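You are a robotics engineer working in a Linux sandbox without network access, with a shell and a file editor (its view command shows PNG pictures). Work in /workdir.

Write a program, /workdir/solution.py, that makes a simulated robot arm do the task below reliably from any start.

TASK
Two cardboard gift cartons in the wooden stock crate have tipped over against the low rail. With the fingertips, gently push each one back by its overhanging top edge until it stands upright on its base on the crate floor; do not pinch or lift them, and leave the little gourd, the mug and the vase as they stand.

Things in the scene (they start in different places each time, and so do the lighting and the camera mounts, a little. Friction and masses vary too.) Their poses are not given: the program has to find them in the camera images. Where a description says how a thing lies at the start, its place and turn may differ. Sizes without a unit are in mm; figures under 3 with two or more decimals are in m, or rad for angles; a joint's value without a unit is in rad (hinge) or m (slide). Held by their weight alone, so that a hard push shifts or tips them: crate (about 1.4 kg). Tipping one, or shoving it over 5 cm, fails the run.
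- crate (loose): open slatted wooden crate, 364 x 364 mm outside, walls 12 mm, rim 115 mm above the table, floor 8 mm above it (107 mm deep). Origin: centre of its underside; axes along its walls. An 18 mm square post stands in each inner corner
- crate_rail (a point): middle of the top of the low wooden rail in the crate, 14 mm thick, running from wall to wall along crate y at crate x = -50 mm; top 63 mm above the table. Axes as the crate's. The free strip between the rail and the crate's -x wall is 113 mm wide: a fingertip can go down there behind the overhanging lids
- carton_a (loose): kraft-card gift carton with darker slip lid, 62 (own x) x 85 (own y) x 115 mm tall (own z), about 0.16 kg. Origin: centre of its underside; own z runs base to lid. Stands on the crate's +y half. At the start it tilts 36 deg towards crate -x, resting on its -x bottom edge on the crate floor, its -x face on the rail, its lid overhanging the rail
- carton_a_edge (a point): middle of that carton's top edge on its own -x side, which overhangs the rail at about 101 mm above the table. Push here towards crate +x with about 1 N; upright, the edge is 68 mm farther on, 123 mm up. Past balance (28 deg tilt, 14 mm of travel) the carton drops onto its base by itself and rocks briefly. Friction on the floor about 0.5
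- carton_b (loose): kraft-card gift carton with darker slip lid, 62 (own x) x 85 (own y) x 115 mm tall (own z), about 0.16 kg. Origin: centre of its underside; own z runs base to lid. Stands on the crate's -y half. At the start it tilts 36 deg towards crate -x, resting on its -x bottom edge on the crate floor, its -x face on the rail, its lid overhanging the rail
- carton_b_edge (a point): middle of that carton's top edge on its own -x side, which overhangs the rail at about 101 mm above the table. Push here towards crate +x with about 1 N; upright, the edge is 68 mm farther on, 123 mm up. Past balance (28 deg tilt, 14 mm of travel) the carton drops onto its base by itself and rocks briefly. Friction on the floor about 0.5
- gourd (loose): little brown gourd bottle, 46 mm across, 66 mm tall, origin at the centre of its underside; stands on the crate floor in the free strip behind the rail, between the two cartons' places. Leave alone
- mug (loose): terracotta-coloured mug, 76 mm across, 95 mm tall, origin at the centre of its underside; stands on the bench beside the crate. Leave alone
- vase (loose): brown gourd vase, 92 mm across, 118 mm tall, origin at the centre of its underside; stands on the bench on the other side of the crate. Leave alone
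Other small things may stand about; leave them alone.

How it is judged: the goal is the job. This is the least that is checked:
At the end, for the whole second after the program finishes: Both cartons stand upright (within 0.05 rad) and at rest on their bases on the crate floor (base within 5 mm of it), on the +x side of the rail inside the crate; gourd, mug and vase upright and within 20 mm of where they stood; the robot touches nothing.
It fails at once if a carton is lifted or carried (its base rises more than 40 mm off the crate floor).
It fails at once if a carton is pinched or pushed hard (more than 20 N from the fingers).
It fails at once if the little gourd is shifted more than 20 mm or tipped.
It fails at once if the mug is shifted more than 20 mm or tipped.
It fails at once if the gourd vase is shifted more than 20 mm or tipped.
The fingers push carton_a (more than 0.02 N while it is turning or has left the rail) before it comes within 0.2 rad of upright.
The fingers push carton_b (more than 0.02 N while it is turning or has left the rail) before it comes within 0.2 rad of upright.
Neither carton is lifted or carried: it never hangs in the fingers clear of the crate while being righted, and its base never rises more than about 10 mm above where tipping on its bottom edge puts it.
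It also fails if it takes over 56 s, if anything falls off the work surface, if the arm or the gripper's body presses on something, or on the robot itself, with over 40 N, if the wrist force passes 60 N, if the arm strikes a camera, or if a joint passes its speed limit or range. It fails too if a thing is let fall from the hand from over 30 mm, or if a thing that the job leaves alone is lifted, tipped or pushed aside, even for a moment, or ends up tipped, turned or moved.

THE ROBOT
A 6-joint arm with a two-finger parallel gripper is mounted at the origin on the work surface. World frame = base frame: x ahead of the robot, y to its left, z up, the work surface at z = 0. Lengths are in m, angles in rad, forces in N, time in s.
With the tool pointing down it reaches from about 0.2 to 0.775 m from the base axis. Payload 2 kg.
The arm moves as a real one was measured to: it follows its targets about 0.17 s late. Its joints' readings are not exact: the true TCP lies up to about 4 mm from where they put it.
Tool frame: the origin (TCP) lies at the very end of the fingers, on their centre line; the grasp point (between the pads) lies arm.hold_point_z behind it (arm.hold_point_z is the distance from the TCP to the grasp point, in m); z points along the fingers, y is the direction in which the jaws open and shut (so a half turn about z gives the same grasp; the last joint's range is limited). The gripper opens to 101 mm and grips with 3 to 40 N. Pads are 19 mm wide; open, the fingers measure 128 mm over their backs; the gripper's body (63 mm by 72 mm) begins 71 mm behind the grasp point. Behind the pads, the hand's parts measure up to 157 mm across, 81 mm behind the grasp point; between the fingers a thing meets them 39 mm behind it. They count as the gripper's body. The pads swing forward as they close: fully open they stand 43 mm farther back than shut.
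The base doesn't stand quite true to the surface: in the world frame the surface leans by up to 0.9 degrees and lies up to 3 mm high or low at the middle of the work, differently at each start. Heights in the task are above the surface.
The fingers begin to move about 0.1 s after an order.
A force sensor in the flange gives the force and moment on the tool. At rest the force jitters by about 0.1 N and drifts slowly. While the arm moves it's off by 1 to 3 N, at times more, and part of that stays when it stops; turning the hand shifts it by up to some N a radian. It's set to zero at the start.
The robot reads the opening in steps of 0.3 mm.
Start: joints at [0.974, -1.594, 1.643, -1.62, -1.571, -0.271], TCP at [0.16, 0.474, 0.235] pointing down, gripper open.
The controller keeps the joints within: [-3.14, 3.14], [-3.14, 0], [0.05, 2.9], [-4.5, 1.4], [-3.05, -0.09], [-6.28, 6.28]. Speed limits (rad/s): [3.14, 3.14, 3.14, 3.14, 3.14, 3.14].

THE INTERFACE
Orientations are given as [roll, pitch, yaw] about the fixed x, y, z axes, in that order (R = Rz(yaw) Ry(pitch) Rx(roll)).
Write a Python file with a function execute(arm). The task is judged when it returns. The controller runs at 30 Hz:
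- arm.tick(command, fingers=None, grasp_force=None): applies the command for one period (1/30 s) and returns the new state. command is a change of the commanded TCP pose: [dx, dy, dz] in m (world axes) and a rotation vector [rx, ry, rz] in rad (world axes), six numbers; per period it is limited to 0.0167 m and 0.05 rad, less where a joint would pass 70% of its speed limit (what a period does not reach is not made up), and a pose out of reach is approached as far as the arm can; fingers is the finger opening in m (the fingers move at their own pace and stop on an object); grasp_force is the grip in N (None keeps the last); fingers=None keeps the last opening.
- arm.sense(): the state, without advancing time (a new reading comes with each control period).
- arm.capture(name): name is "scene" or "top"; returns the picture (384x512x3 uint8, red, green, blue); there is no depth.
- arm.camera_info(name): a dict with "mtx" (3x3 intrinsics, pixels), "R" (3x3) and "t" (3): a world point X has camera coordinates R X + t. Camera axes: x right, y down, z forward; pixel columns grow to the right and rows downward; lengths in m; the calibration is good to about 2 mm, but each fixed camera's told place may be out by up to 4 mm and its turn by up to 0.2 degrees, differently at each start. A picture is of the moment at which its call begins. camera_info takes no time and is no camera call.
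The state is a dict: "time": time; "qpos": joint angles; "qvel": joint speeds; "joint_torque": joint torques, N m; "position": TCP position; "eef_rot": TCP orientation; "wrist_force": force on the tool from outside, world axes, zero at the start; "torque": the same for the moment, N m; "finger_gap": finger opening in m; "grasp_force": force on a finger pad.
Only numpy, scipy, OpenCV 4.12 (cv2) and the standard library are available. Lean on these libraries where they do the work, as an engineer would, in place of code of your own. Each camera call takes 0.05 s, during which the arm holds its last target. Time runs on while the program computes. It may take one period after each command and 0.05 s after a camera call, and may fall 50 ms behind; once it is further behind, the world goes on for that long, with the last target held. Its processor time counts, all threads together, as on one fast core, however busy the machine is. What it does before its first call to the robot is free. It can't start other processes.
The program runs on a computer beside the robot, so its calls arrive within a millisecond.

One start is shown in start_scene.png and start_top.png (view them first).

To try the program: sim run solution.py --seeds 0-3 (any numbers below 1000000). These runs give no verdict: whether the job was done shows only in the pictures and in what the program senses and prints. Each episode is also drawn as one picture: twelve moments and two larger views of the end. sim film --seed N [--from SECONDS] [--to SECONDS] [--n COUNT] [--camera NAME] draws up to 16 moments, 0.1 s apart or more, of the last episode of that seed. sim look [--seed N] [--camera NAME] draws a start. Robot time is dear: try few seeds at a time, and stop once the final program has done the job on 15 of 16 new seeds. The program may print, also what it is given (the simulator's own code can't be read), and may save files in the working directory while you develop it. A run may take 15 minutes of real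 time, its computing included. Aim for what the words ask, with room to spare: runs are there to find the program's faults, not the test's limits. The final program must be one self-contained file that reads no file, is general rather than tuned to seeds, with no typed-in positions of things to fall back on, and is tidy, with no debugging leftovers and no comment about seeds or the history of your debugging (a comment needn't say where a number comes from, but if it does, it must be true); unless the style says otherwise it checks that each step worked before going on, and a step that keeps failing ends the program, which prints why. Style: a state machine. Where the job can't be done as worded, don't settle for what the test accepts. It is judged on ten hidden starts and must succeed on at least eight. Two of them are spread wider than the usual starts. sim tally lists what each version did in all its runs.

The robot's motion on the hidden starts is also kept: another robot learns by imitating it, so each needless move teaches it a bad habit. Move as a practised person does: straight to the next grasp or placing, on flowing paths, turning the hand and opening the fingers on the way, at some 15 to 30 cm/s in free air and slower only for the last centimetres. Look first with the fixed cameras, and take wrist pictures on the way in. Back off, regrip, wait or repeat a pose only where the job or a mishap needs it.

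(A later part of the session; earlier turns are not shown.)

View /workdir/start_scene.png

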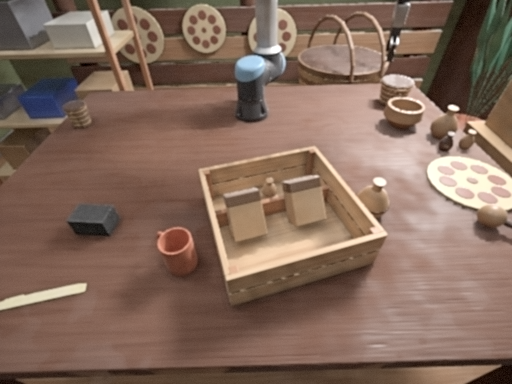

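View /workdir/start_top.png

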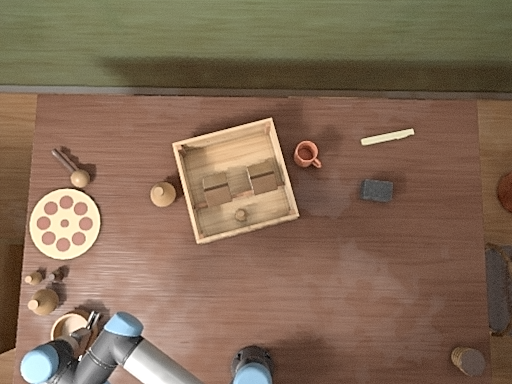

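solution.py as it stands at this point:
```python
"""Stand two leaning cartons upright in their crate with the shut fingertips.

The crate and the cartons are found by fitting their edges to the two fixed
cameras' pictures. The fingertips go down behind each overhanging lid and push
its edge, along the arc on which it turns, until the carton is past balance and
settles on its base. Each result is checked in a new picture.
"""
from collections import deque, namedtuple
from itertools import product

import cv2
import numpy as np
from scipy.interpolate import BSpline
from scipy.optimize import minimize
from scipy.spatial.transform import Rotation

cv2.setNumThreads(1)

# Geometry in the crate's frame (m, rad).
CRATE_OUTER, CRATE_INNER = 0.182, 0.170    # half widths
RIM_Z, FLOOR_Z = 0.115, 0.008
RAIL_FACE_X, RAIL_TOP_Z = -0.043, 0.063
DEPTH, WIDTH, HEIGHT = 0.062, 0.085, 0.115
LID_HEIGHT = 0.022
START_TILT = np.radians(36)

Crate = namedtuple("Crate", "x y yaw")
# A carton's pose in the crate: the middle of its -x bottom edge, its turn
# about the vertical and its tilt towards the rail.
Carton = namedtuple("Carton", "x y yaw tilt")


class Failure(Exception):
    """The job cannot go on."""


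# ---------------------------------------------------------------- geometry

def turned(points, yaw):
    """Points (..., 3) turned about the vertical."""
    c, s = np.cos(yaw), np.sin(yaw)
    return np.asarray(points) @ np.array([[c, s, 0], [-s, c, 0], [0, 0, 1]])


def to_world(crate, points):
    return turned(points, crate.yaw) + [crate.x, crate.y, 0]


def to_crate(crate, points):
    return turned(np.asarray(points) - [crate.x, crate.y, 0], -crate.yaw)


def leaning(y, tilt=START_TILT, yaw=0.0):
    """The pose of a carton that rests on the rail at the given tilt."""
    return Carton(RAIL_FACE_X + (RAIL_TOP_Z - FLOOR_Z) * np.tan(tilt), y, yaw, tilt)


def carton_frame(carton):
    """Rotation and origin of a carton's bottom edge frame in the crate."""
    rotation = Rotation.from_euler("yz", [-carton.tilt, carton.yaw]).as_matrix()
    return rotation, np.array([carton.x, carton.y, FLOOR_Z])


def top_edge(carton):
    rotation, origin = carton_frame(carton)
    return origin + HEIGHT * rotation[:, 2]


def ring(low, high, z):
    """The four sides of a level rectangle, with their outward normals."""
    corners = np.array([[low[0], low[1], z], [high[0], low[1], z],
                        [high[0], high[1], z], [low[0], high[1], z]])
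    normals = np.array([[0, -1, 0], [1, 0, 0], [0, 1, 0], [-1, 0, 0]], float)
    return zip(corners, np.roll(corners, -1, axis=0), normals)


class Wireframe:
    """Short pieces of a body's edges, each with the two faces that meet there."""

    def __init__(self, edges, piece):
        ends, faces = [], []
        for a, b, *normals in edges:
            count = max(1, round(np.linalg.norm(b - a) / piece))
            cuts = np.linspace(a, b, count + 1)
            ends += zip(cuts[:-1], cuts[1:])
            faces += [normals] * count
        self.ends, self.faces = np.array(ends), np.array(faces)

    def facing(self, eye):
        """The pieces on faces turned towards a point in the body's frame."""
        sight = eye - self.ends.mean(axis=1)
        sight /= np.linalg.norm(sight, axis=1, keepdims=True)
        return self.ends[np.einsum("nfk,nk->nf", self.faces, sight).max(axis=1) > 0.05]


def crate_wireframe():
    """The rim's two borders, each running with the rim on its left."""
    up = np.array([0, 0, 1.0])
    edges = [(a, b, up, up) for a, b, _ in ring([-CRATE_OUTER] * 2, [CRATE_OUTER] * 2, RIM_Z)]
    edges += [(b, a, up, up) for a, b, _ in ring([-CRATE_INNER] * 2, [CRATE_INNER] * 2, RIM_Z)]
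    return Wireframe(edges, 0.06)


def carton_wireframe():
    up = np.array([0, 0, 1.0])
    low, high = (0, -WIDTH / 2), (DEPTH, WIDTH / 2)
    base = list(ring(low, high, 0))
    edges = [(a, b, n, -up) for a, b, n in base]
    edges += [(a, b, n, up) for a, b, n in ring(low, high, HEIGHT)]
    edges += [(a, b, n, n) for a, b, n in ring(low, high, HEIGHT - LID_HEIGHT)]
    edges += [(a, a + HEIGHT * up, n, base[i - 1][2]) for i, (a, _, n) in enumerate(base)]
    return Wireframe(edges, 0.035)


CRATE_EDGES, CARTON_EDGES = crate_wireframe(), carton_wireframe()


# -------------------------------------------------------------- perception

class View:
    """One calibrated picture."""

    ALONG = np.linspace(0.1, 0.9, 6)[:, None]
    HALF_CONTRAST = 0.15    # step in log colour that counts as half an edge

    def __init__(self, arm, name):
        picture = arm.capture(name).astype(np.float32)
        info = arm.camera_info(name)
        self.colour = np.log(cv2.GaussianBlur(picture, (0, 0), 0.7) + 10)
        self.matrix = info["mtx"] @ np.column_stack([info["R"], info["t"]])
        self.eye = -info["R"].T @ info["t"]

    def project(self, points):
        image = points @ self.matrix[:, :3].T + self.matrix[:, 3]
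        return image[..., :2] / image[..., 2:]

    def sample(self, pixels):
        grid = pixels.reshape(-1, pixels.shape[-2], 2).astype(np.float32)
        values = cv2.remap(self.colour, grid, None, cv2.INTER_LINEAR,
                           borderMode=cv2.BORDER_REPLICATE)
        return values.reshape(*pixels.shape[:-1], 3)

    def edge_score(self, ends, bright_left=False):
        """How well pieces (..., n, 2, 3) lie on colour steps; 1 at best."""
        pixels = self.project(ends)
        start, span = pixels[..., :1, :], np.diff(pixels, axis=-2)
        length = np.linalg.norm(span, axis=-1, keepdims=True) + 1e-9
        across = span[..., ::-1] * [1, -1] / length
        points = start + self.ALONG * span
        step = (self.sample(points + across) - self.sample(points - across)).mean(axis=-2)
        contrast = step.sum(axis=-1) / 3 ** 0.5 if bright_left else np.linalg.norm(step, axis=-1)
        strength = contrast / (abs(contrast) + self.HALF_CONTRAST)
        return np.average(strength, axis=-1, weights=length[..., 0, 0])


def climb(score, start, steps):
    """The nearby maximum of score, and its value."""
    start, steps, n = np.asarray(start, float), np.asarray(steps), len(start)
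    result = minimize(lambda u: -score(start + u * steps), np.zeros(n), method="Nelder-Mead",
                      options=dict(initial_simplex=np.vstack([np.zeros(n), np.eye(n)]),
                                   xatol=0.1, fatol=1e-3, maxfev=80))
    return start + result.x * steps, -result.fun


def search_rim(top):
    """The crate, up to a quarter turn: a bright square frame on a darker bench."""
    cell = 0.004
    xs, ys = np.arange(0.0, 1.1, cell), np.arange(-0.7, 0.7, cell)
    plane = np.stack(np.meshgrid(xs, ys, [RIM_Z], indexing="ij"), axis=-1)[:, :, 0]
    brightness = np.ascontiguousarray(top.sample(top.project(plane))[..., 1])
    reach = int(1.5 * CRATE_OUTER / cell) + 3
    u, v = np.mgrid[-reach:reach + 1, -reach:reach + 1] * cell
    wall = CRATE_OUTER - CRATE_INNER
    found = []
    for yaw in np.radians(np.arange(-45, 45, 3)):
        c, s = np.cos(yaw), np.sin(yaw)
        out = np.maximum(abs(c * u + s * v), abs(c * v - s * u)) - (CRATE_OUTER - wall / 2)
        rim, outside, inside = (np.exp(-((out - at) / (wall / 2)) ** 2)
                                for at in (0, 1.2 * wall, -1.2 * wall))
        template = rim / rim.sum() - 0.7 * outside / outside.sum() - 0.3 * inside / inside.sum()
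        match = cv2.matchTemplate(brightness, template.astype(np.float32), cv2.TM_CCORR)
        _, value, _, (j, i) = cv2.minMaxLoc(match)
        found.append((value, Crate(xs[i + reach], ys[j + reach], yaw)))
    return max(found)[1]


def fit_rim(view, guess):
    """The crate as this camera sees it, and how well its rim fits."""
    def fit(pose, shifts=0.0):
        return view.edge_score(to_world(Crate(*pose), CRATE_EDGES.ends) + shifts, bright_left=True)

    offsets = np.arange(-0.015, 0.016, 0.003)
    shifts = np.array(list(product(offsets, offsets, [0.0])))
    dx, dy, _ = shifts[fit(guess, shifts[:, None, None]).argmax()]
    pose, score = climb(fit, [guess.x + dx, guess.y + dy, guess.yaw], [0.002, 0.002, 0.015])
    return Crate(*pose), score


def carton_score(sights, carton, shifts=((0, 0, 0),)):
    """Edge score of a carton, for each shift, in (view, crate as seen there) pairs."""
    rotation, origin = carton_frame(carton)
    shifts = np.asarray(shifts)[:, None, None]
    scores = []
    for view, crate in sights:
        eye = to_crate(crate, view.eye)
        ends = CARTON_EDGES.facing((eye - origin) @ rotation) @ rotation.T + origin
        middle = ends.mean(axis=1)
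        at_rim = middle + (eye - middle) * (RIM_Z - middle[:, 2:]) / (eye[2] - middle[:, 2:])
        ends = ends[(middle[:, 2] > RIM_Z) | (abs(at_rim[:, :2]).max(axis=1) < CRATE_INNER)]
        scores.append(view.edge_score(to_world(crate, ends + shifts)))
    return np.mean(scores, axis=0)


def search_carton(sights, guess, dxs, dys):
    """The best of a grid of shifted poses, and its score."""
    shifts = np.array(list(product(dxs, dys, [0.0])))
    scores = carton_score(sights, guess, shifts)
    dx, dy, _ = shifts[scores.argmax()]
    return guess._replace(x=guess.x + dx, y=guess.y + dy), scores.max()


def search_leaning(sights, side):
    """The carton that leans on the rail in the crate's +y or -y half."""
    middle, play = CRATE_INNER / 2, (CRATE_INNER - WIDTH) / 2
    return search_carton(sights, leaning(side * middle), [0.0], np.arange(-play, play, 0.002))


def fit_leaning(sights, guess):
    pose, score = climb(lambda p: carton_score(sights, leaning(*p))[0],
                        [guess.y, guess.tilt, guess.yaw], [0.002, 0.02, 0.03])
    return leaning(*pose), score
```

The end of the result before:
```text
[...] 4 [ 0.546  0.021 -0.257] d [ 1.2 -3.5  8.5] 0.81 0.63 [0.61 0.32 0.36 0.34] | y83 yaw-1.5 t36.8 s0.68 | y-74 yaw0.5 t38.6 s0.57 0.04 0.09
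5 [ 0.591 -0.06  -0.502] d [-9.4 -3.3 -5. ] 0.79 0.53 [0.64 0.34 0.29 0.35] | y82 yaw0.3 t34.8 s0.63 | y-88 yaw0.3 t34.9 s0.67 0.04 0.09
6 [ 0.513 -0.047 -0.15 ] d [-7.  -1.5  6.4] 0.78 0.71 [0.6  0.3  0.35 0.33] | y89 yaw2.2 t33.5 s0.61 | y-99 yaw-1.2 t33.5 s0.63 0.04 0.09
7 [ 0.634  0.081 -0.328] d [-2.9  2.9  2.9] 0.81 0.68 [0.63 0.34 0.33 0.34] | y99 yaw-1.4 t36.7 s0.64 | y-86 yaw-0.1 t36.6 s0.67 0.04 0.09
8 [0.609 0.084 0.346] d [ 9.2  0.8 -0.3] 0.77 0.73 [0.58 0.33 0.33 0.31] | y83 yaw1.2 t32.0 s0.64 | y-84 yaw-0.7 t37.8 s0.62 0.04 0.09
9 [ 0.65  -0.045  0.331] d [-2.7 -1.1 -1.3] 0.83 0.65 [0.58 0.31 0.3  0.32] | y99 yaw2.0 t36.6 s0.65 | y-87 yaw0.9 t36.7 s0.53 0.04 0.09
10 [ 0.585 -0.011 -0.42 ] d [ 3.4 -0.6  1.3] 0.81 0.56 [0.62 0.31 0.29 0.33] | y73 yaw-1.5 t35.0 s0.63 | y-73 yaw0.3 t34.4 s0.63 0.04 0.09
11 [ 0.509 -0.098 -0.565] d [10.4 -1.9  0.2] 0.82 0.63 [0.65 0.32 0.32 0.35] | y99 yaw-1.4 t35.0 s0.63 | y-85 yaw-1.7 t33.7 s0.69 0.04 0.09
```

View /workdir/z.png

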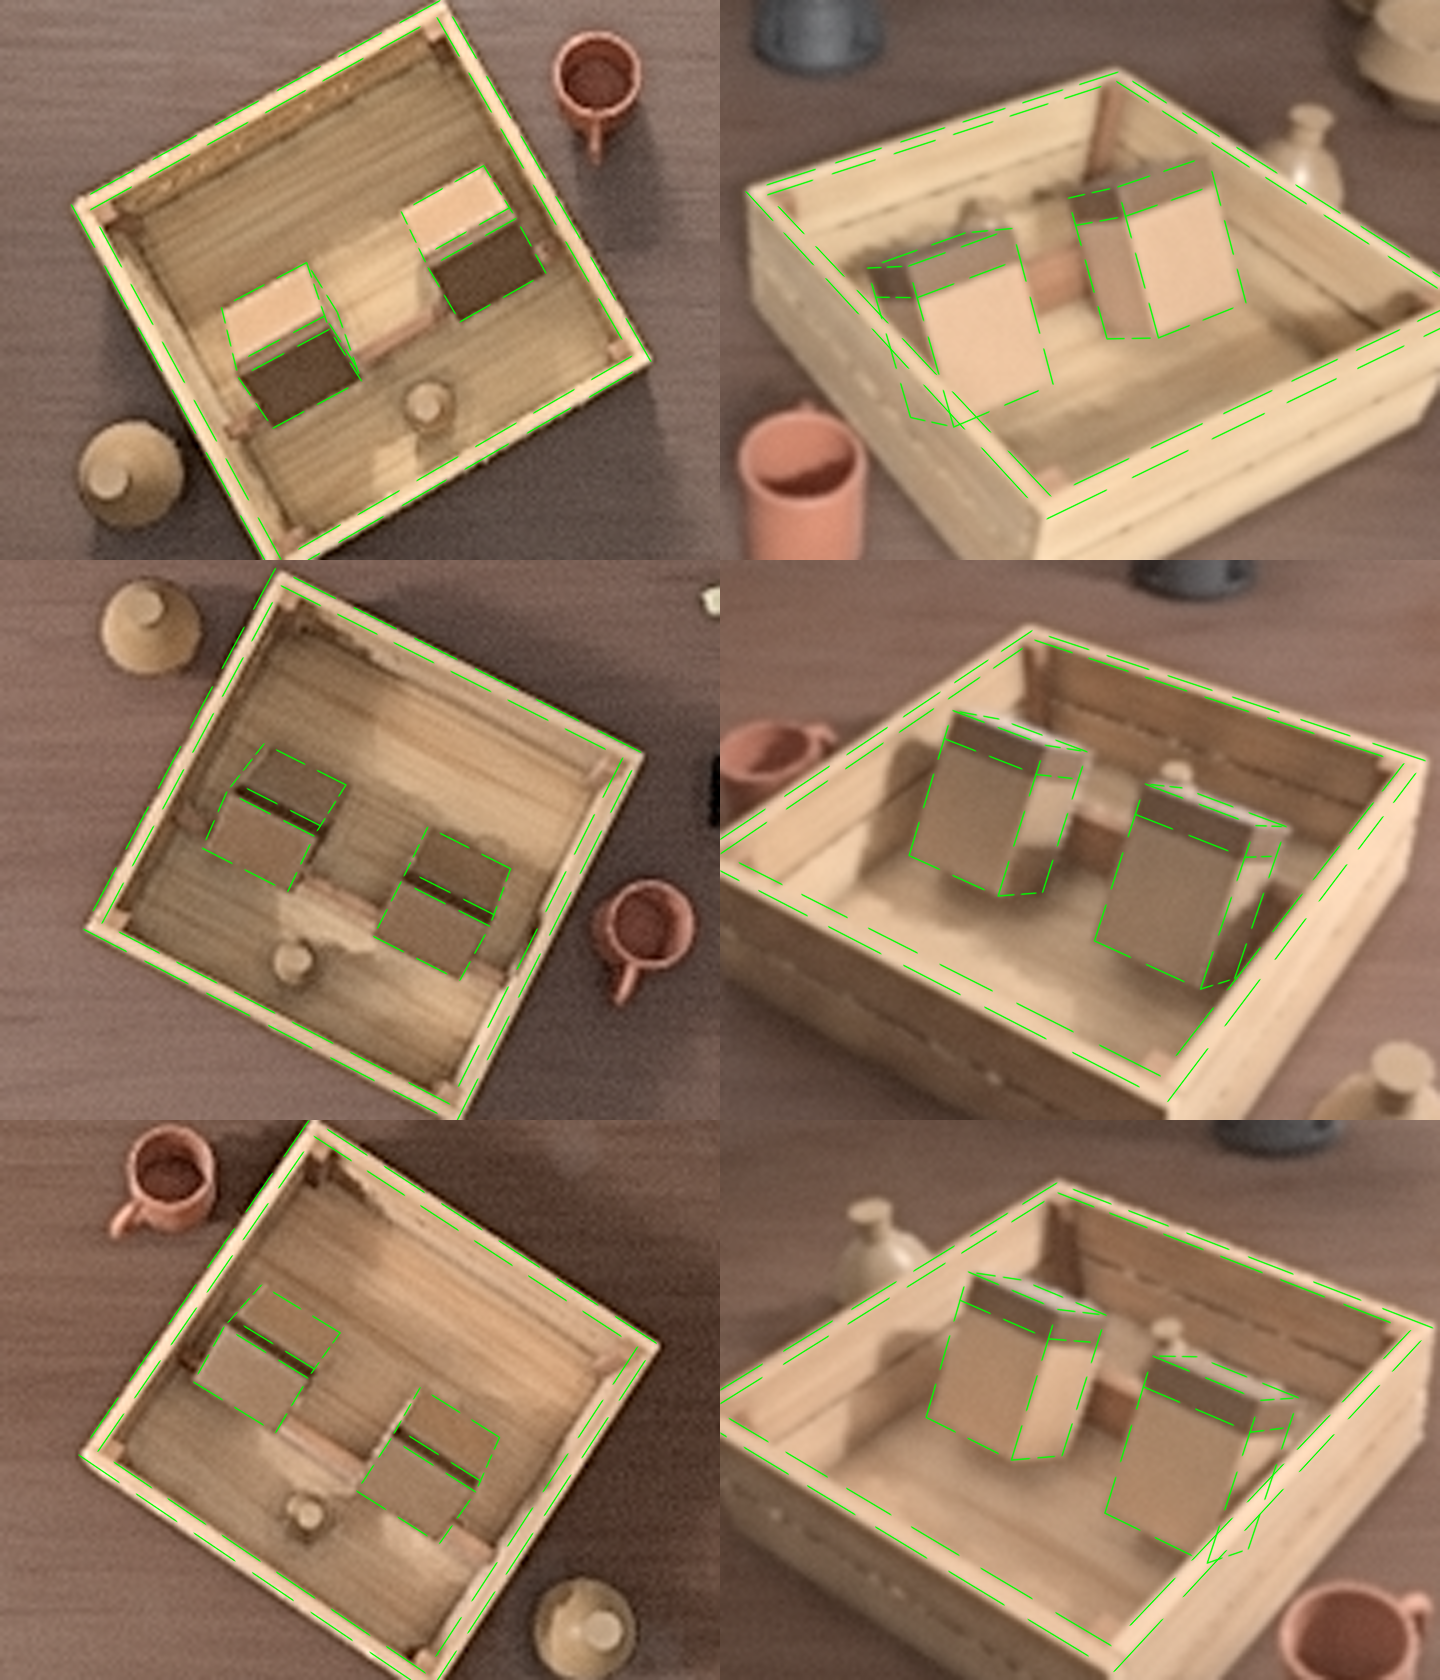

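```bash
cd /workdir; python3 - <<'E'
s=open('solution.py').read()
s=s[:s.index('def fit_leaning')]
s=s.replace('''from itertools import product
''','''from enum import Enum, auto
from itertools import product
''')
s=s.replace('''# A carton's pose in the crate: the middle of its -x bottom edge, its turn
# about the vertical and its tilt towards the rail.
Carton = namedtuple("Carton", "x y yaw tilt")


class Failure(Exception):
    """The job cannot go on."""
''','''# A carton in the crate: the middle of its -x bottom edge, and its tilt towards the rail.
Carton = namedtuple("Carton", "x y tilt")


class Failure(Exception):
    """The job cannot go on."""


class Blocked(Exception):
    """The hand met something or left its path."""
''')
s=s.replace('''START_TILT = np.radians(36)
''','''START_TILT = np.radians(36)
PIVOT_X = RAIL_FACE_X + (RAIL_TOP_Z - FLOOR_Z) * np.tan(START_TILT)

# Perception.
MIN_RIM_SCORE = 0.35
MIN_CARTON_SCORE = 0.42
TOP_CAMERA_WEIGHT = 0.65    # looking straight down, it suffers less from the bench's height error

# The push.
FINGER_HALF_WIDTH = 0.0095
STANDOFF = 0.020            # gap between the fingers and the edge before the push
OVERLAP = 0.020             # the fingertips start this far below the edge
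TRAVEL = 0.034              # well past balance, well short of upright
RISE = np.radians(30)       # the edge climbs as the carton turns; the fingers climb with it
RETRY_EXTRA = 0.008         # added to the standoff and the travel at each new attempt
CROSSING_Z = 0.108          # over the gourd, behind the lids
CLEAR_Z = 0.20              # over everything in and beside the crate
ATTEMPTS = 3

# Motion.
PERIOD = 1 / 30
FREE_SPEED, CRATE_SPEED, PUSH_SPEED = 0.28, 0.20, 0.05
ACCELERATION = 0.6
TURN_RATE = 1.4
FORCE_LIMIT = 12.0
PATH_LIMIT = 0.025
SHUT_GAP, SHUT_FORCE = 0.004, 5.0
''')
a=s.index('def leaning('); b=s.index('def top_edge')
s=s[:a]+'''def carton_frame(carton):
    """Rotation and origin of a carton's bottom edge frame in the crate."""
    rotation = Rotation.from_euler("y", -carton.tilt).as_matrix()
    return rotation, np.array([carton.x, carton.y, FLOOR_Z])


'''+s[b:]
s=s.replace('''    return search_carton(sights, leaning(side * middle), [0.0], np.arange(-play, play, 0.002))
''','''    return search_carton(sights, Carton(PIVOT_X, side * middle, START_TILT),
                         [-0.002, 0.0, 0.002], np.arange(-play, play, 0.002))
''')
s+='''def survey(arm):
    """The crate, the crate as the scene camera sees it, and the two leaning cartons.

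    None if the pictures do not show them clearly.
    """
    top, scene = View(arm, "top"), View(arm, "scene")
    in_top, top_score = fit_rim(top, search_rim(top))
    in_scene, scene_score = fit_rim(scene, in_top)
    options = []
    for quarter in np.pi / 2 * np.arange(-1, 3):
        crates = [c._replace(yaw=c.yaw + quarter) for c in (in_top, in_scene)]
        sights = list(zip((top, scene), crates))
        cartons, scores = zip(*(search_leaning(sights, side) for side in (1, -1)))
        options.append((min(scores), crates, cartons))
    score, crates, cartons = max(options)
    if min(top_score, scene_score) < MIN_RIM_SCORE or score < MIN_CARTON_SCORE:
        return None
    crate = Crate(*np.average(crates, axis=0, weights=[TOP_CAMERA_WEIGHT, 1 - TOP_CAMERA_WEIGHT]))
    return crate, crates[1], [c._replace(x=PIVOT_X) for c in cartons]


def posture(view, crate, carton):
    """Whether a carton that was seen leaning is now "upright", "leaning" or "unclear"."""
    near = np.arange(-0.006, 0.007, 0.003)
    sights = [(view, crate)]
    _, leaning = search_carton(sights, carton, near, near)
    _, upright = search_carton(sights, carton._replace(tilt=0.0),
                               np.arange(-0.009, 0.022, 0.003), near)
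    if max(upright, leaning) < MIN_CARTON_SCORE:
        return "unclear"
    return "upright" if upright > leaning else "leaning"


# ------------------------------------------------------------------ motion

def timed_path(controls, speed, least_time=0.0):
    """One point per period along a smooth curve guided by the control points, rest to rest."""
    knots = np.r_[0, 0, np.linspace(0, 1, len(controls) - 1), 1, 1]
    curve = BSpline(knots, np.array(controls), 2)
    u = np.linspace(0, 1, 300)
    first, second = curve(u, 1), curve(u, 2)
    bend = (np.linalg.norm(np.cross(first, second), axis=1)
            / (np.linalg.norm(first, axis=1) ** 3 + 1e-12))
    limit = np.minimum(speed ** 2, ACCELERATION / (bend + 1e-9))
    limit[[0, -1]] = 0
    steps = np.linalg.norm(np.diff(curve(u), axis=0), axis=1)
    along = np.r_[0, np.cumsum(steps)]
    speeds = np.sqrt((limit + 2 * ACCELERATION * abs(along[:, None] - along)).min(axis=1))
    times = np.r_[0, np.cumsum(2 * steps / (speeds[1:] + speeds[:-1] + 1e-9))]
    count = int(np.ceil(max(times[-1], least_time) / PERIOD))
    return curve(np.interp(np.linspace(0, times[-1], count + 1)[1:], times, u))


class Hand:
    """The shut hand, pointing down, with its commanded pose."""

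    def __init__(self, arm):
        self.arm = arm
        self.state = arm.sense()
        self.position = np.array(self.state["position"])
        self.yaw = self.state["eef_rot"][2]
        self.trail = deque([self.position], maxlen=15)

    def step(self, position, yaw):
        command = np.r_[position - self.position, 0, 0, yaw - self.yaw]
        self.state = self.arm.tick(command, fingers=0.0, grasp_force=SHUT_FORCE)
        self.position, self.yaw = position, yaw
        self.trail.append(position)

    def hold(self, seconds):
        for _ in range(round(seconds / PERIOD)):
            self.step(self.position, self.yaw)

    def move(self, controls, speed, turn=0.0):
        """Follow a curve from here, turning on the way; back off if something is in the way."""
        turning_share = 0.9
        points = timed_path([self.position, *controls], speed,
                            1.5 * abs(turn) / (TURN_RATE * turning_share))
        phase = np.minimum(np.arange(1, len(points) + 1) / (turning_share * len(points)), 1)
        yaws = self.yaw + turn * phase ** 2 * (3 - 2 * phase)
        force_before = self.state["wrist_force"]
        for point, yaw in zip(points, yaws):
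            self.step(point, yaw)
            force = np.linalg.norm(self.state["wrist_force"] - force_before)
            astray = np.linalg.norm(np.array(self.trail) - self.state["position"], axis=1).min()
            if force > FORCE_LIMIT or astray > PATH_LIMIT:
                for earlier in list(self.trail)[::-1]:
                    self.step(earlier, self.yaw)
                raise Blocked(f"{force:.0f} N on the hand, {1000 * astray:.0f} mm off its path")

    def turn_for(self, yaw, goal):
        """The turn to yaw, or to half a turn from it, that works the wrist least on the way to goal."""
        swing = np.arctan2(goal[1], goal[0]) - np.arctan2(self.position[1], self.position[0])
        return swing + (yaw - self.yaw - swing + np.pi / 2) % np.pi - np.pi / 2


# ----------------------------------------------------------- state machine

class State(Enum):
    LOOK = auto()
    APPROACH = auto()
    PUSH = auto()
    LEAVE = auto()
    CHECK = auto()
    DONE = auto()


class Job:
    """Each state's method does its step and returns the next state."""

    def __init__(self, arm):
        self.arm = arm
        self.hand = Hand(arm)
        self.crate = self.crate_in_scene = None
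        self.waiting, self.pushed = [], []
        self.failures = {}
        self.in_crate = False

    def run(self):
        steps = {State.LOOK: self.look, State.APPROACH: self.approach, State.PUSH: self.push,
                 State.LEAVE: self.leave, State.CHECK: self.check}
        state = State.LOOK
        while state is not State.DONE:
            try:
                state = steps[state]()
            except Blocked as why:
                if state is State.LEAVE:
                    raise Failure(f"the hand cannot leave the crate: {why}")
                self.count_failure(self.waiting[0], f"was not reached: {why}")
                state = State.LEAVE

    def look(self):
        for _ in range(ATTEMPTS):
            found = survey(self.arm)
            if found:
                self.crate, self.crate_in_scene, cartons = found
                here = to_crate(self.crate, self.hand.position)
                self.waiting = sorted(cartons, key=lambda c: np.linalg.norm(top_edge(c) - here))
                self.failures = dict.fromkeys(cartons, 0)
                return State.APPROACH
        raise Failure("the pictures do not show the crate with two leaning cartons")

    def approach(self):
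        """Bring the fingertips behind the next carton's overhanging edge."""
        goal = x, y, z = self.push_path(self.waiting[0])[0]
        if self.in_crate:
            from_y = to_crate(self.crate, self.hand.position)[1]
            path = [(x, 0.9 * from_y + 0.1 * y, CROSSING_Z),
                    (x, 0.1 * from_y + 0.9 * y, CROSSING_Z), goal]
            self.hand.move(to_world(self.crate, path), CRATE_SPEED)
        else:
            path = to_world(self.crate, [(x, y, CLEAR_Z), (x, y, z + 0.01), goal])
            self.hand.move(path, FREE_SPEED, self.hand.turn_for(self.crate.yaw, path[-1]))
            self.in_crate = True
        if self.hand.state["finger_gap"] > SHUT_GAP:
            raise Blocked("the fingers are not shut")
        return State.CHECK if self.pushed else State.PUSH

    def push(self):
        self.hand.move(to_world(self.crate, self.push_path(self.waiting[0])[1:]), PUSH_SPEED)
        self.pushed.append(self.waiting.pop(0))
        return State.APPROACH if self.waiting else State.LEAVE

    def leave(self):
        """Rise out of the crate, drawing back from the cartons."""
        x, y, z = to_crate(self.crate, self.hand.position)
        back = min(x, self.push_path(Carton(PIVOT_X, y, START_TILT), retries=0)[1][0])
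        path = [(back, y, z + 0.02), (back, y, max(CLEAR_Z, z + 0.03))]
        self.hand.move(to_world(self.crate, path), CRATE_SPEED)
        self.in_crate = False
        return State.CHECK

    def check(self):
        """See that the pushed cartons stand; one that still leans is pushed again."""
        for _ in range(ATTEMPTS):
            view = View(self.arm, "scene")
            seen = {c: posture(view, self.crate_in_scene, c) for c in self.pushed}
            if "unclear" not in seen.values():
                break
            self.hand.hold(0.3)
        else:
            raise Failure("a pushed carton is seen neither upright nor on the rail")
        for carton, how in seen.items():
            if how == "leaning":
                self.count_failure(carton, "still leans on the rail")
                self.pushed.remove(carton)
                self.waiting.append(carton)
        if not self.waiting:
            return State.DONE
        return State.PUSH if self.in_crate else State.APPROACH

    def push_path(self, carton, retries=None):
        """Control points of the fingertips' push, in the crate: level at first, then rising."""
        extra = RETRY_EXTRA * (self.failures[carton] if retries is None else retries)
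        touch = top_edge(carton) - [FINGER_HALF_WIDTH, 0, OVERLAP]
        lead = 0.4 * STANDOFF
        rising = [(x, 0, (x + lead) * np.tan(RISE)) for x in (-lead, 0, TRAVEL + extra)]
        return touch + np.array([(-STANDOFF - extra, 0, 0), *rising])

    def count_failure(self, carton, why):
        self.failures[carton] += 1
        message = f"carton_{'a' if carton.y > 0 else 'b'} {why}"
        if self.failures[carton] >= ATTEMPTS:
            raise Failure(message)
        print(f"{message}; trying again")


def execute(arm):
    try:
        Job(arm).run()
    except Failure as why:
        print(f"Stopped: {why}")
    else:
        print("Both cartons stand upright.")
'''
open('solution.py','w').write(s)
E
cat > tail.py <<'E'

# ---- development logging
import pickle as _p, time as _t
_exec=execute; _sc=search_carton; _post=posture
class _Spy:
    def __init__(s,a): s.a=a; s.log=[]; s.pics=[]
    def sense(s): return s.a.sense()
    def camera_info(s,n): return s.a.camera_info(n)
    def capture(s,n):
        t=s.a.sense()['time']; p=s.a.capture(n); s.pics.append((t,n,p)); return p
    def tick(s,c,**k):
        st=s.a.tick(c,**k); s.log.append((np.array(c),st)); return st
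def posture(v,c,ca):
    global search_carton
    r=[]
    def f(*a):
        o=_sc(*a); r.append(o); return o
    search_carton=f; o=_post(v,c,ca); search_carton=_sc
    print(o,'lean %.2f up %.2f dx %.0f dy %.0f'%(r[0][1],r[1][1],1e3*(r[1][0].x-ca.x),1e3*(r[1][0].y-ca.y)))
    return o
def execute(arm):
    s=_Spy(arm); _exec(s); T=arm.sense()['time']
    for n in ('scene','top','scene','scene','scene'): s.capture(n)
    F=np.array([x[1]['wrist_force'] for x in s.log]); t=np.array([x[1]['time'] for x in s.log])
    print('T %.2f first tick %.2f maxF %.1f gaps'%(T,t[0],np.linalg.norm(F,axis=1).max()),[(round(a,2),round(b,2)) for a,b in zip(t.tolist(),np.diff(t).tolist()) if b>.04])
    _p.dump(dict(log=s.log,pics=s.pics,info={n:arm.camera_info(n) for n in('scene','top')}),open('runs/%.3f.pkl'%_t.time(),'wb'))
E
mkdir -p runs; cat solution.py tail.py > dev.py; sim run dev.py --seeds 0-1
```

```text
seed 0: ran (11.95 s, 0.08 s of it while the program computed)
  peaks (forces smoothed over 0.04 s; joint_speed as a share of its limit): {'wrist_N': 3.09, 'joint_speed': 0.21}
  printed:
    carton_a was not reached: 13 N on the hand, 2 mm off its path; trying again
    upright lean 0.38 up 0.61 dx 3 dy 0
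    upright lean 0.38 up 0.61 dx 3 dy 0
    upright lean 0.35 up 0.65 dx 0 dy 6
    Both cartons stand upright.
    T 10.40 first tick 0.22 maxF 19.0 gaps [(3.02, 0.08), (8.1, 0.08)]
seed 1: ran (8.93 s, 0.08 s of it while the program computed)
  peaks (forces smoothed over 0.04 s; joint_speed as a share of its limit): {'wrist_N': 0.82, 'joint_speed': 0.2}
  printed:
    upright lean 0.33 up 0.56 dx -3 dy 0
    upright lean 0.33 up 0.55 dx -3 dy 0
    upright lean 0.29 up 0.53 dx -3 dy 0
    Both cartons stand upright.
    T 7.38 first tick 0.22 maxF 6.6 gaps [(5.08, 0.08)]
seed 0 drawn, picture: /workdir/pics/film_14_0.png
seed 1 drawn, picture: /workdir/pics/film_14_1.png
2 run
```

View /workdir/pics/film_14_0.png

```bash
cd /workdir; cat > lg.py <<'E'
import pickle,glob,sys,numpy as np
np.set_printoptions(precision=1,suppress=True,linewidth=200)
d=pickle.load(open(sorted(glob.glob('runs/*.pkl'))[int(sys.argv[1])],'rb'))
for c,s in d['log'][int(sys.argv[2]):int(sys.argv[3]):int(sys.argv[4])]:
    print('%.2f'%s['time'],'v%.0f'%(np.linalg.norm(c[:3])*3e4),s['position']*1e3,s['wrist_force'],'gap%.1f g%.1f'%(s['finger_gap']*1e3,s['grasp_force']),'yaw%.2f'%s['eef_rot'][2])
E
python3 lg.py 0 0 130 2; echo; python3 lg.py 1 0 250 3
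```

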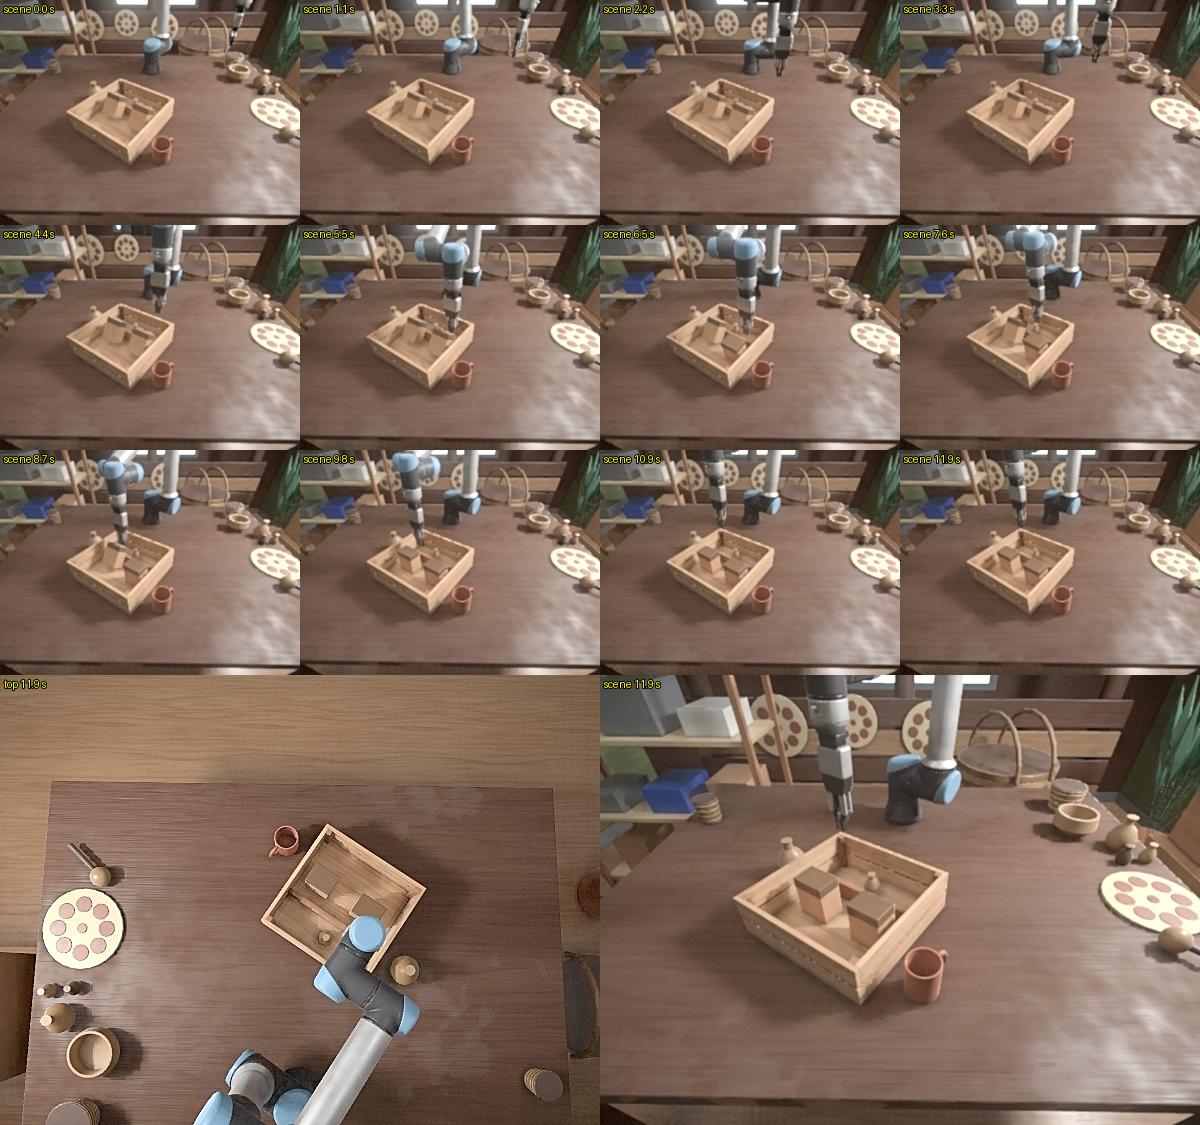

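```text
0.22 v37 [160.  473.7 235. ] [0.  0.1 0.2] gap100.8 g0.0 yaw1.25
0.28 v36 [160.2 473.5 235. ] [0.1 0.3 0.1] gap100.8 g0.0 yaw1.24
0.35 v88 [161.  472.6 234.8] [-0.2  0.7  0.5] gap97.3 g0.0 yaw1.24
0.42 v126 [162.6 470.9 234.6] [-0.5  1.3  0.2] gap91.9 g0.0 yaw1.24
0.48 v165 [165.7 467.6 234.1] [-0.3  1.3  0.3] gap85.1 g0.0 yaw1.23
0.55 v205 [170.4 462.6 233.4] [-0.5  1.6  0.8] gap76.7 g0.0 yaw1.22
0.62 v245 [176.8 455.7 232.4] [-1.4  1.2 -0.2] gap67.1 g0.0 yaw1.20
0.68 v276 [185.1 447.  231. ] [-0.9  1.3 -0.8] gap56.4 g0.0 yaw1.19
0.75 v277 [195.  436.4 229.4] [-0.7  1.2 -1.7] gap44.7 g0.0 yaw1.16
0.82 v277 [206.2 424.5 227.4] [-1.2  0.9 -0.6] gap34.5 g0.0 yaw1.14
0.88 v277 [218.  411.8 225.2] [-1.5  0.1 -0.1] gap25.9 g0.0 yaw1.11
0.95 v277 [230.2 398.7 222.9] [-1.  -0.2 -0. ] gap17.5 g0.0 yaw1.08
1.02 v277 [242.5 385.4 220.3] [-1.2 -0.9  0.7] gap9.1 g0.0 yaw1.05
1.08 v277 [254.8 372.1 217.6] [-2.5 -0.2  0.7] gap1.0 g0.0 yaw1.02
1.15 v277 [267.2 358.7 214.7] [-3.  -1.1 -1.3] gap0.0 g0.0 yaw0.99
1.22 v277 [279.5 345.4 211.6] [-2.2 -0.5 -0. ] gap-0.0 g0.0 yaw0.95
1.28 v277 [291.8 332.1 208.2] [-2.  -0.2  0.6] gap-0.0 g0.0 yaw0.92
1.35 v277 [304.  318.8 204.6] [-2.7 -0.9  0.6] gap-0.0 g0.0 yaw0.88
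1.42 v277 [316.3 305.6 200.6] [-2.  -0.8 -0. ] gap-0.0 g0.0 yaw0.85
1.48 v277 [328.4 292.5 196.2] [-2.5 -0.6  0.8] gap-0.0 g0.0 yaw0.81
1.55 v249 [340.4 279.4 191.1] [-3.3 -0.5  0.5] gap-0.0 g0.0 yaw0.78
1.62 v210 [352.1 266.8 185.5] [-4.2  0.4 -0.6] gap-0.0 g0.0 yaw0.74
1.68 v171 [362.6 255.3 179.3] [-3.9 -1.4  0.2] gap-0.0 g0.0 yaw0.71
1.75 v132 [371.6 245.3 172.6] [-4.  -1.3 -0.2] gap-0.0 g0.0 yaw0.68
1.82 v106 [378.6 237.5 165.6] [-3.6 -1.   0.7] gap-0.0 g0.0 yaw0.65
1.88 v112 [383.4 232.1 158.6] [-4.3 -1.1  1.3] gap-0.0 g0.0 yaw0.63
1.95 v152 [386.3 228.8 151.7] [-3.3 -1.1  0.1] gap-0.0 g0.0 yaw0.61
2.02 v191 [387.8 227.2 143.9] [-4.6 -1.3  0.5] gap-0.0 g0.0 yaw0.59
2.08 v186 [388.6 226.4 134.6] [-3.8 -0.5  0.8] gap-0.0 g0.0 yaw0.57
2.15 v147 [389.  226.1 123.6] [-4.5 -0.2  0.1] gap-0.0 g0.0 yaw0.56
2.22 v108 [389.1 225.9 112.3] [-4.1 -1.5 -0.5] gap-0.0 g0.0 yaw0.55
2.28 v69 [389.  225.8 102.2] [-4.1 -1.   0.5] gap-0.0 g0.0 yaw0.54
2.35 v29 [388.9 225.7  93.9] [-4.6 -1.1 -0. ] gap-0.0 g0.0 yaw0.54
2.42 v10 [388.8 225.7  88. ] [-4.8 -1.7  0.2] gap-0.0 g0.0 yaw0.54
2.48 v47 [388.8 225.7  84.4] [-5.  -1.1 -0.5] gap-0.0 g0.0 yaw0.54
2.55 v50 [389.6 226.2  82.6] [-5.3 -1.4 -0.1] gap-0.0 g0.0 yaw0.54
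2.62 v49 [391.3 227.1  81.9] [-4.9 -1.4  0.6] gap-0.0 g0.0 yaw0.54
2.68 v49 [393.5 228.5  81.6] [-5.  -1.9  0.3] gap-0.0 g0.0 yaw0.54
2.75 v49 [396.1 230.   81.8] [-5.  -1.7  0.2] gap-0.0 g0.0 yaw0.54
2.82 v50 [398.7 231.5  82.3] [-5.5 -1.7  0.3] gap-0.0 g0.0 yaw0.54
2.88 v49 [401.3 233.1  83.2] [-6.4 -1.7  0.1] gap-0.0 g0.3 yaw0.54
2.95 v50 [403.8 234.6  84.5] [-6.  -1.8  0.1] gap-0.0 g0.2 yaw0.54
3.02 v50 [406.3 236.1  86. ] [-5.2 -1.5 -0.1] gap-0.0 g0.1 yaw0.54
3.08 v50 [408.8 237.5  87.6] [-5.3 -1.8 -0.4] gap-0.0 g0.1 yaw0.54
3.15 v49 [411.3 239.   89.2] [-4.9 -1.3  0.1] gap-0.0 g0.0 yaw0.54
3.22 v49 [413.7 240.5  90.8] [-4.7 -1.3 -0.2] gap-0.0 g0.0 yaw0.54
3.28 v50 [416.2 242.   92.5] [-4.9 -1.2 -0.4] gap-0.0 g0.0 yaw0.54
3.35 v49 [418.6 243.4  94.1] [-5.7 -2.1 -0.3] gap-0.0 g0.0 yaw0.54
3.42 v50 [421.1 244.9  95.8] [-4.6 -1.1  0.2] gap-0.0 g0.0 yaw0.54
3.48 v49 [423.6 246.3  97.4] [-4.7 -1.3 -0.4] gap-0.0 g0.0 yaw0.54
3.55 v50 [426.  247.8  99.1] [-4.9 -1.  -0.6] gap-0.0 g0.0 yaw0.54
3.62 v46 [428.5 249.3 100.7] [-4.8 -1.6 -0.8] gap-0.0 g0.0 yaw0.54
3.68 v12 [430.9 250.7 102.4] [-5.1 -1.4 -0.7] gap-0.0 g0.0 yaw0.54
3.75 v25 [432.9 251.9 103.8] [-4.1 -1.1 -0.4] gap-0.0 g0.0 yaw0.54
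3.82 v69 [433.9 252.3 104.5] [-4.3 -1.  -0.6] gap-0.0 g0.0 yaw0.54
3.88 v109 [433.4 251.3 105. ] [-4.5 -0.9 -0.2] gap-0.0 g0.0 yaw0.54
3.95 v149 [431.5 248.7 105.3] [-5.  -0.8 -1. ] gap-0.0 g0.0 yaw0.54
4.02 v189 [428.5 243.8 105.7] [-4.8 -0.1 -0.5] gap-0.0 g0.0 yaw0.54
4.08 v199 [424.9 236.4 106.2] [-4.8 -0.4 -0. ] gap-0.0 g0.0 yaw0.54
4.15 v199 [421.5 226.5 106.6] [-4.7 -0.8  0.4] gap-0.0 g0.0 yaw0.54
4.22 v199 [419.4 215.  107.1] [-5.3 -1.3  0. ] gap-0.0 g0.0 yaw0.54
4.28 v199 [419.1 202.7 107.4] [-5.3 -0.5 -0.4] gap-0.0 g0.0 yaw0.54
4.35 v199 [420.5 190.1 107.7] [-5.1 -1.   0.7] gap-0.0 g0.0 yaw0.54
4.42 v199 [423.7 177.7 107.9] [-4.9 -1.6  0.6] gap-0.0 g0.0 yaw0.54
4.48 v199 [428.1 165.5 108. ] [-5.2 -0.7  0.4] gap-0.0 g0.0 yaw0.54

0.22 v49 [160.  473.7 235. ] [-0.1  0.1 -0. ] gap100.8 g0.0 yaw1.24
0.32 v49 [160.7 472.9 234.9] [-0.5  0.2  0.4] gap99.3 g0.0 yaw1.24
0.42 v118 [162.9 470.3 234.7] [-1.1  0.6 -0.1] gap91.9 g0.0 yaw1.24
0.52 v183 [167.6 464.6 234.3] [-0.3  0.9 -0.5] gap81.0 g0.0 yaw1.22
0.62 v244 [175.9 454.6 233.5] [-0.7  1.  -0.3] gap67.1 g0.0 yaw1.19
0.72 v277 [188.2 440.  232.5] [-0.5  0.2 -0.2] gap50.5 g0.0 yaw1.16
0.82 v277 [203.6 421.7 231. ] [-0.5  0.   0.4] gap34.5 g0.0 yaw1.11
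0.92 v277 [220.5 401.3 229.3] [ 1.5 -0.6 -1.3] gap21.8 g0.0 yaw1.05
1.02 v277 [237.9 380.4 227.5] [ 3.2 -0.4 -0.4] gap9.1 g0.0 yaw0.99
1.12 v277 [255.4 359.2 225.6] [ 2.3 -0.1 -0.1] gap0.0 g0.0 yaw0.92
1.22 v277 [273.  337.9 223.6] [ 4.8 -0.9 -0.9] gap-0.0 g0.0 yaw0.84
1.32 v277 [290.5 316.6 221.4] [ 3.3 -1.8 -0.8] gap-0.0 g0.0 yaw0.76
1.42 v277 [308.  295.4 219.2] [ 4.7 -2.4 -1. ] gap-0.0 g0.0 yaw0.67
1.52 v277 [325.6 274.1 216.9] [ 6.4 -2.2 -0.2] gap-0.0 g0.0 yaw0.58
1.62 v277 [343.1 252.9 214.4] [ 6.3 -3.3  0.7] gap-0.0 g0.0 yaw0.49
1.72 v277 [360.6 231.6 211.8] [ 7.9 -3.4 -0.2] gap-0.0 g0.0 yaw0.40
1.82 v277 [378.1 210.4 209.1] [ 7.5 -5.5 -0.9] gap-0.0 g0.0 yaw0.30
1.92 v277 [395.6 189.1 206.2] [ 9.1 -6.9  0.5] gap-0.0 g0.0 yaw0.21
2.02 v277 [413.1 167.9 203. ] [ 8.4 -7.9  0.3] gap-0.0 g0.0 yaw0.11
2.12 v277 [430.3 147.  199.6] [  8.9 -10.1   0.8] gap-0.0 g0.0 yaw0.02
2.22 v277 [436.8 138.  197.9] [  9.8 -11.8  -0.5] gap-0.0 g0.0 yaw-0.03
2.32 v277 [428.9 147.6 199.5] [  9.6 -10.1   0.7] gap-0.0 g0.0 yaw-0.05
2.42 v277 [414.7 165.3 202.5] [  9.7 -10.3  -0.3] gap-0.0 g0.0 yaw-0.06
2.52 v277 [398.3 185.5 205.6] [  8.7 -10.6  -0.3] gap-0.0 g0.0 yaw-0.06
2.62 v27 [381.5 206.1 208.6] [ 8.2 -9.1 -0.2] gap-0.0 g0.0 yaw-0.06
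2.72 v83 [370.5 218.9 211.3] [ 8.6 -8.2 -1.2] gap-0.0 g0.0 yaw-0.06
2.82 v119 [366.4 223.4 216.1] [ 9.1 -9.8 -0.9] gap-0.0 g0.0 yaw-0.06
2.92 v64 [365.1 224.8 224.5] [ 9.6 -9.7 -0.7] gap-0.0 g0.0 yaw-0.06
3.02 v9 [364.9 225.3 233.1] [  8.5 -11.    0.5] gap-0.0 g0.0 yaw-0.06
3.17 v33 [364.9 225.2 239.5] [ 8.5 -9.8 -0.8] gap-0.0 g0.0 yaw-0.06
3.27 v106 [366.1 223.7 240.3] [ 8.8 -9.4  0.2] gap-0.0 g0.0 yaw-0.06
3.37 v164 [369.7 219.2 239.8] [  8.1 -10.3   0.1] gap-0.0 g0.0 yaw-0.07
3.47 v222 [376.8 210.7 238.2] [ 8.  -9.2  0. ] gap-0.0 g0.0 yaw-0.09
3.57 v274 [387.4 197.8 235.7] [  8.3 -10.9   0.1] gap-0.0 g0.0 yaw-0.11
3.67 v275 [401.4 180.8 232. ] [  8.1 -10.4  -0.2] gap-0.0 g0.0 yaw-0.14
3.77 v276 [417.4 161.3 227.5] [  8.9 -11.4   0.5] gap-0.0 g0.0 yaw-0.17
3.87 v276 [434.1 140.8 222.3] [  9.4 -11.   -0.5] gap-0.0 g0.0 yaw-0.21
3.97 v276 [451.  120.  216.6] [  8.4 -11.9  -0.6] gap-0.0 g0.0 yaw-0.25
4.07 v276 [467.8  99.2 210.1] [  8.7 -12.8   1.6] gap-0.0 g0.0 yaw-0.29
4.17 v276 [484.5  78.6 202.8] [  8.2 -14.3   0.1] gap-0.0 g0.0 yaw-0.34
4.27 v238 [500.8  58.3 194. ] [  8.8 -14.1   0.7] gap-0.0 g0.0 yaw-0.38
4.37 v180 [515.9  39.6 183.7] [  7.8 -13.7  -0.4] gap-0.0 g0.0 yaw-0.42
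4.47 v126 [527.7  24.6 172.2] [  8.6 -13.8  -0.7] gap-0.0 g0.0 yaw-0.46
4.57 v119 [535.3  14.9 160.5] [  9.2 -14.9  -0.4] gap-0.0 g0.0 yaw-0.49
4.67 v177 [538.9  10.3 148.9] [  8.4 -16.1  -0.1] gap-0.0 g0.0 yaw-0.52
4.77 v184 [540.4   8.7 134.9] [  7.2 -16.4   0.9] gap-0.0 g0.0 yaw-0.55
4.87 v126 [540.8   8.2 117.8] [  8.2 -15.9   0.4] gap-0.0 g0.0 yaw-0.56
4.97 v68 [540.7   8.1 102. ] [  8.3 -15.6   0.3] gap-0.0 g0.0 yaw-0.57
5.07 v10 [540.6   8.1  90.6] [  8.1 -16.1  -1.1] gap-0.0 g0.0 yaw-0.58
5.17 v47 [540.6   8.   84.4] [  7.2 -16.5  -0.4] gap-0.0 g0.0 yaw-0.58
5.27 v50 [542.1   7.1  82.1] [  8.  -15.9   0.2] gap-0.0 g0.0 yaw-0.58
5.37 v50 [545.2   5.   81.5] [  7.7 -15.3   0.2] gap-0.0 g0.0 yaw-0.58
5.47 v50 [549.1   2.5  81.4] [  7.3 -15.3  -0. ] gap-0.0 g0.0 yaw-0.58
5.57 v50 [553.1  -0.1  81.7] [  7.3 -15.8   0.1] gap-0.0 g0.0 yaw-0.58
5.67 v50 [557.2  -2.8  82.5] [  8.2 -15.4   0.3] gap-0.0 g0.0 yaw-0.58
5.77 v50 [561.   -5.3  84.1] [  7.8 -15.5  -0.4] gap-0.0 g0.0 yaw-0.58
5.87 v50 [564.7  -7.7  86.3] [  7.6 -15.5   0.4] gap-0.0 g0.2 yaw-0.58
5.97 v50 [568.4 -10.1  88.7] [  7.9 -15.5   0.7] gap-0.0 g0.1 yaw-0.58
6.07 v50 [572.  -12.5  91.2] [  7.7 -14.9   0.1] gap-0.0 g0.0 yaw-0.58
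6.17 v50 [575.7 -14.9  93.7] [  7.3 -15.4   0.2] gap-0.0 g0.0 yaw-0.58
6.27 v50 [579.3 -17.2  96.2] [  7.2 -15.9  -0.5] gap-0.0 g0.0 yaw-0.58
6.37 v50 [582.9 -19.6  98.6] [  7.5 -15.6  -0.3] gap-0.0 g0.0 yaw-0.58
6.47 v50 [586.5 -22.  101.1] [  7.1 -15.5  -0.1] gap-0.0 g0.0 yaw-0.58
6.57 v50 [590.1 -24.3 103.6] [  7.1 -16.   -0.7] gap-0.0 g0.0 yaw-0.58
6.67 v26 [593.8 -26.7 106.1] [  8.1 -15.5  -0.4] gap-0.0 g0.0 yaw-0.58
6.77 v25 [596.9 -28.8 108.3] [  7.8 -15.8  -0.4] gap-0.0 g0.0 yaw-0.58
6.87 v89 [597.4 -29.5 109.3] [  8.  -15.4  -0.2] gap-0.0 g0.0 yaw-0.58
6.97 v149 [593.5 -28.7 109.5] [  8.5 -15.9  -0.1] gap-0.0 g0.0 yaw-0.58
7.07 v199 [584.1 -27.1 109.4] [  8.7 -15.5   0.3] gap-0.0 g0.0 yaw-0.58
7.17 v199 [569.2 -26.8 109.1] [  8.8 -14.1   1.2] gap-0.0 g0.0 yaw-0.58
7.27 v199 [551.6 -30.  108.9] [  7.6 -14.2  -0.2] gap-0.0 g0.0 yaw-0.58
7.37 v199 [534.4 -37.7 108.7] [  8.4 -14.6   0.1] gap-0.0 g0.0 yaw-0.58
7.47 v199 [518.9 -49.3 108.4] [  7.6 -14.4  -0.1] gap-0.0 g0.0 yaw-0.58
7.57 v199 [505.8 -63.7 108.2] [  8.3 -14.8  -0.6] gap-0.0 g0.0 yaw-0.58
7.67 v199 [494.1 -79.5 107.7] [  7.4 -14.9  -0.9] gap-0.0 g0.0 yaw-0.58
7.77 v199 [483.  -95.9 105.9] [  7.8 -14.8   0.2] gap-0.0 g0.0 yaw-0.58
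7.87 v149 [ 472.3 -112.   102.2] [  8.2 -15.3   0.8] gap-0.0 g0.0 yaw-0.58
7.97 v89 [ 463.1 -125.9   96.2] [  7.7 -15.8   0.3] gap-0.0 g0.0 yaw-0.58
8.07 v28 [ 456.6 -135.5   89.5] [  7.3 -15.2  -0. ] gap-0.0 g0.0 yaw-0.58
8.22 v29 [ 452.1 -141.9   83. ] [  7.4 -15.5   0.3] gap-0.0 g0.0 yaw-0.58
8.32 v50 [ 452.1 -143.6   81.7] [  7.6 -15.2   0.3] gap-0.0 g0.0 yaw-0.58
8.42 v49 [ 454.5 -145.7   81.4] [  7.4 -15.3   0.2] gap-0.0 g0.0 yaw-0.58
8.52 v49 [ 458.1 -148.2   81.6] [  7.3 -15.1  -0.3] gap-0.0 g0.0 yaw-0.58
8.62 v50 [ 461.9 -150.7   82.7] [  7.5 -16.3  -0.5] gap-0.0 g0.0 yaw-0.58
```

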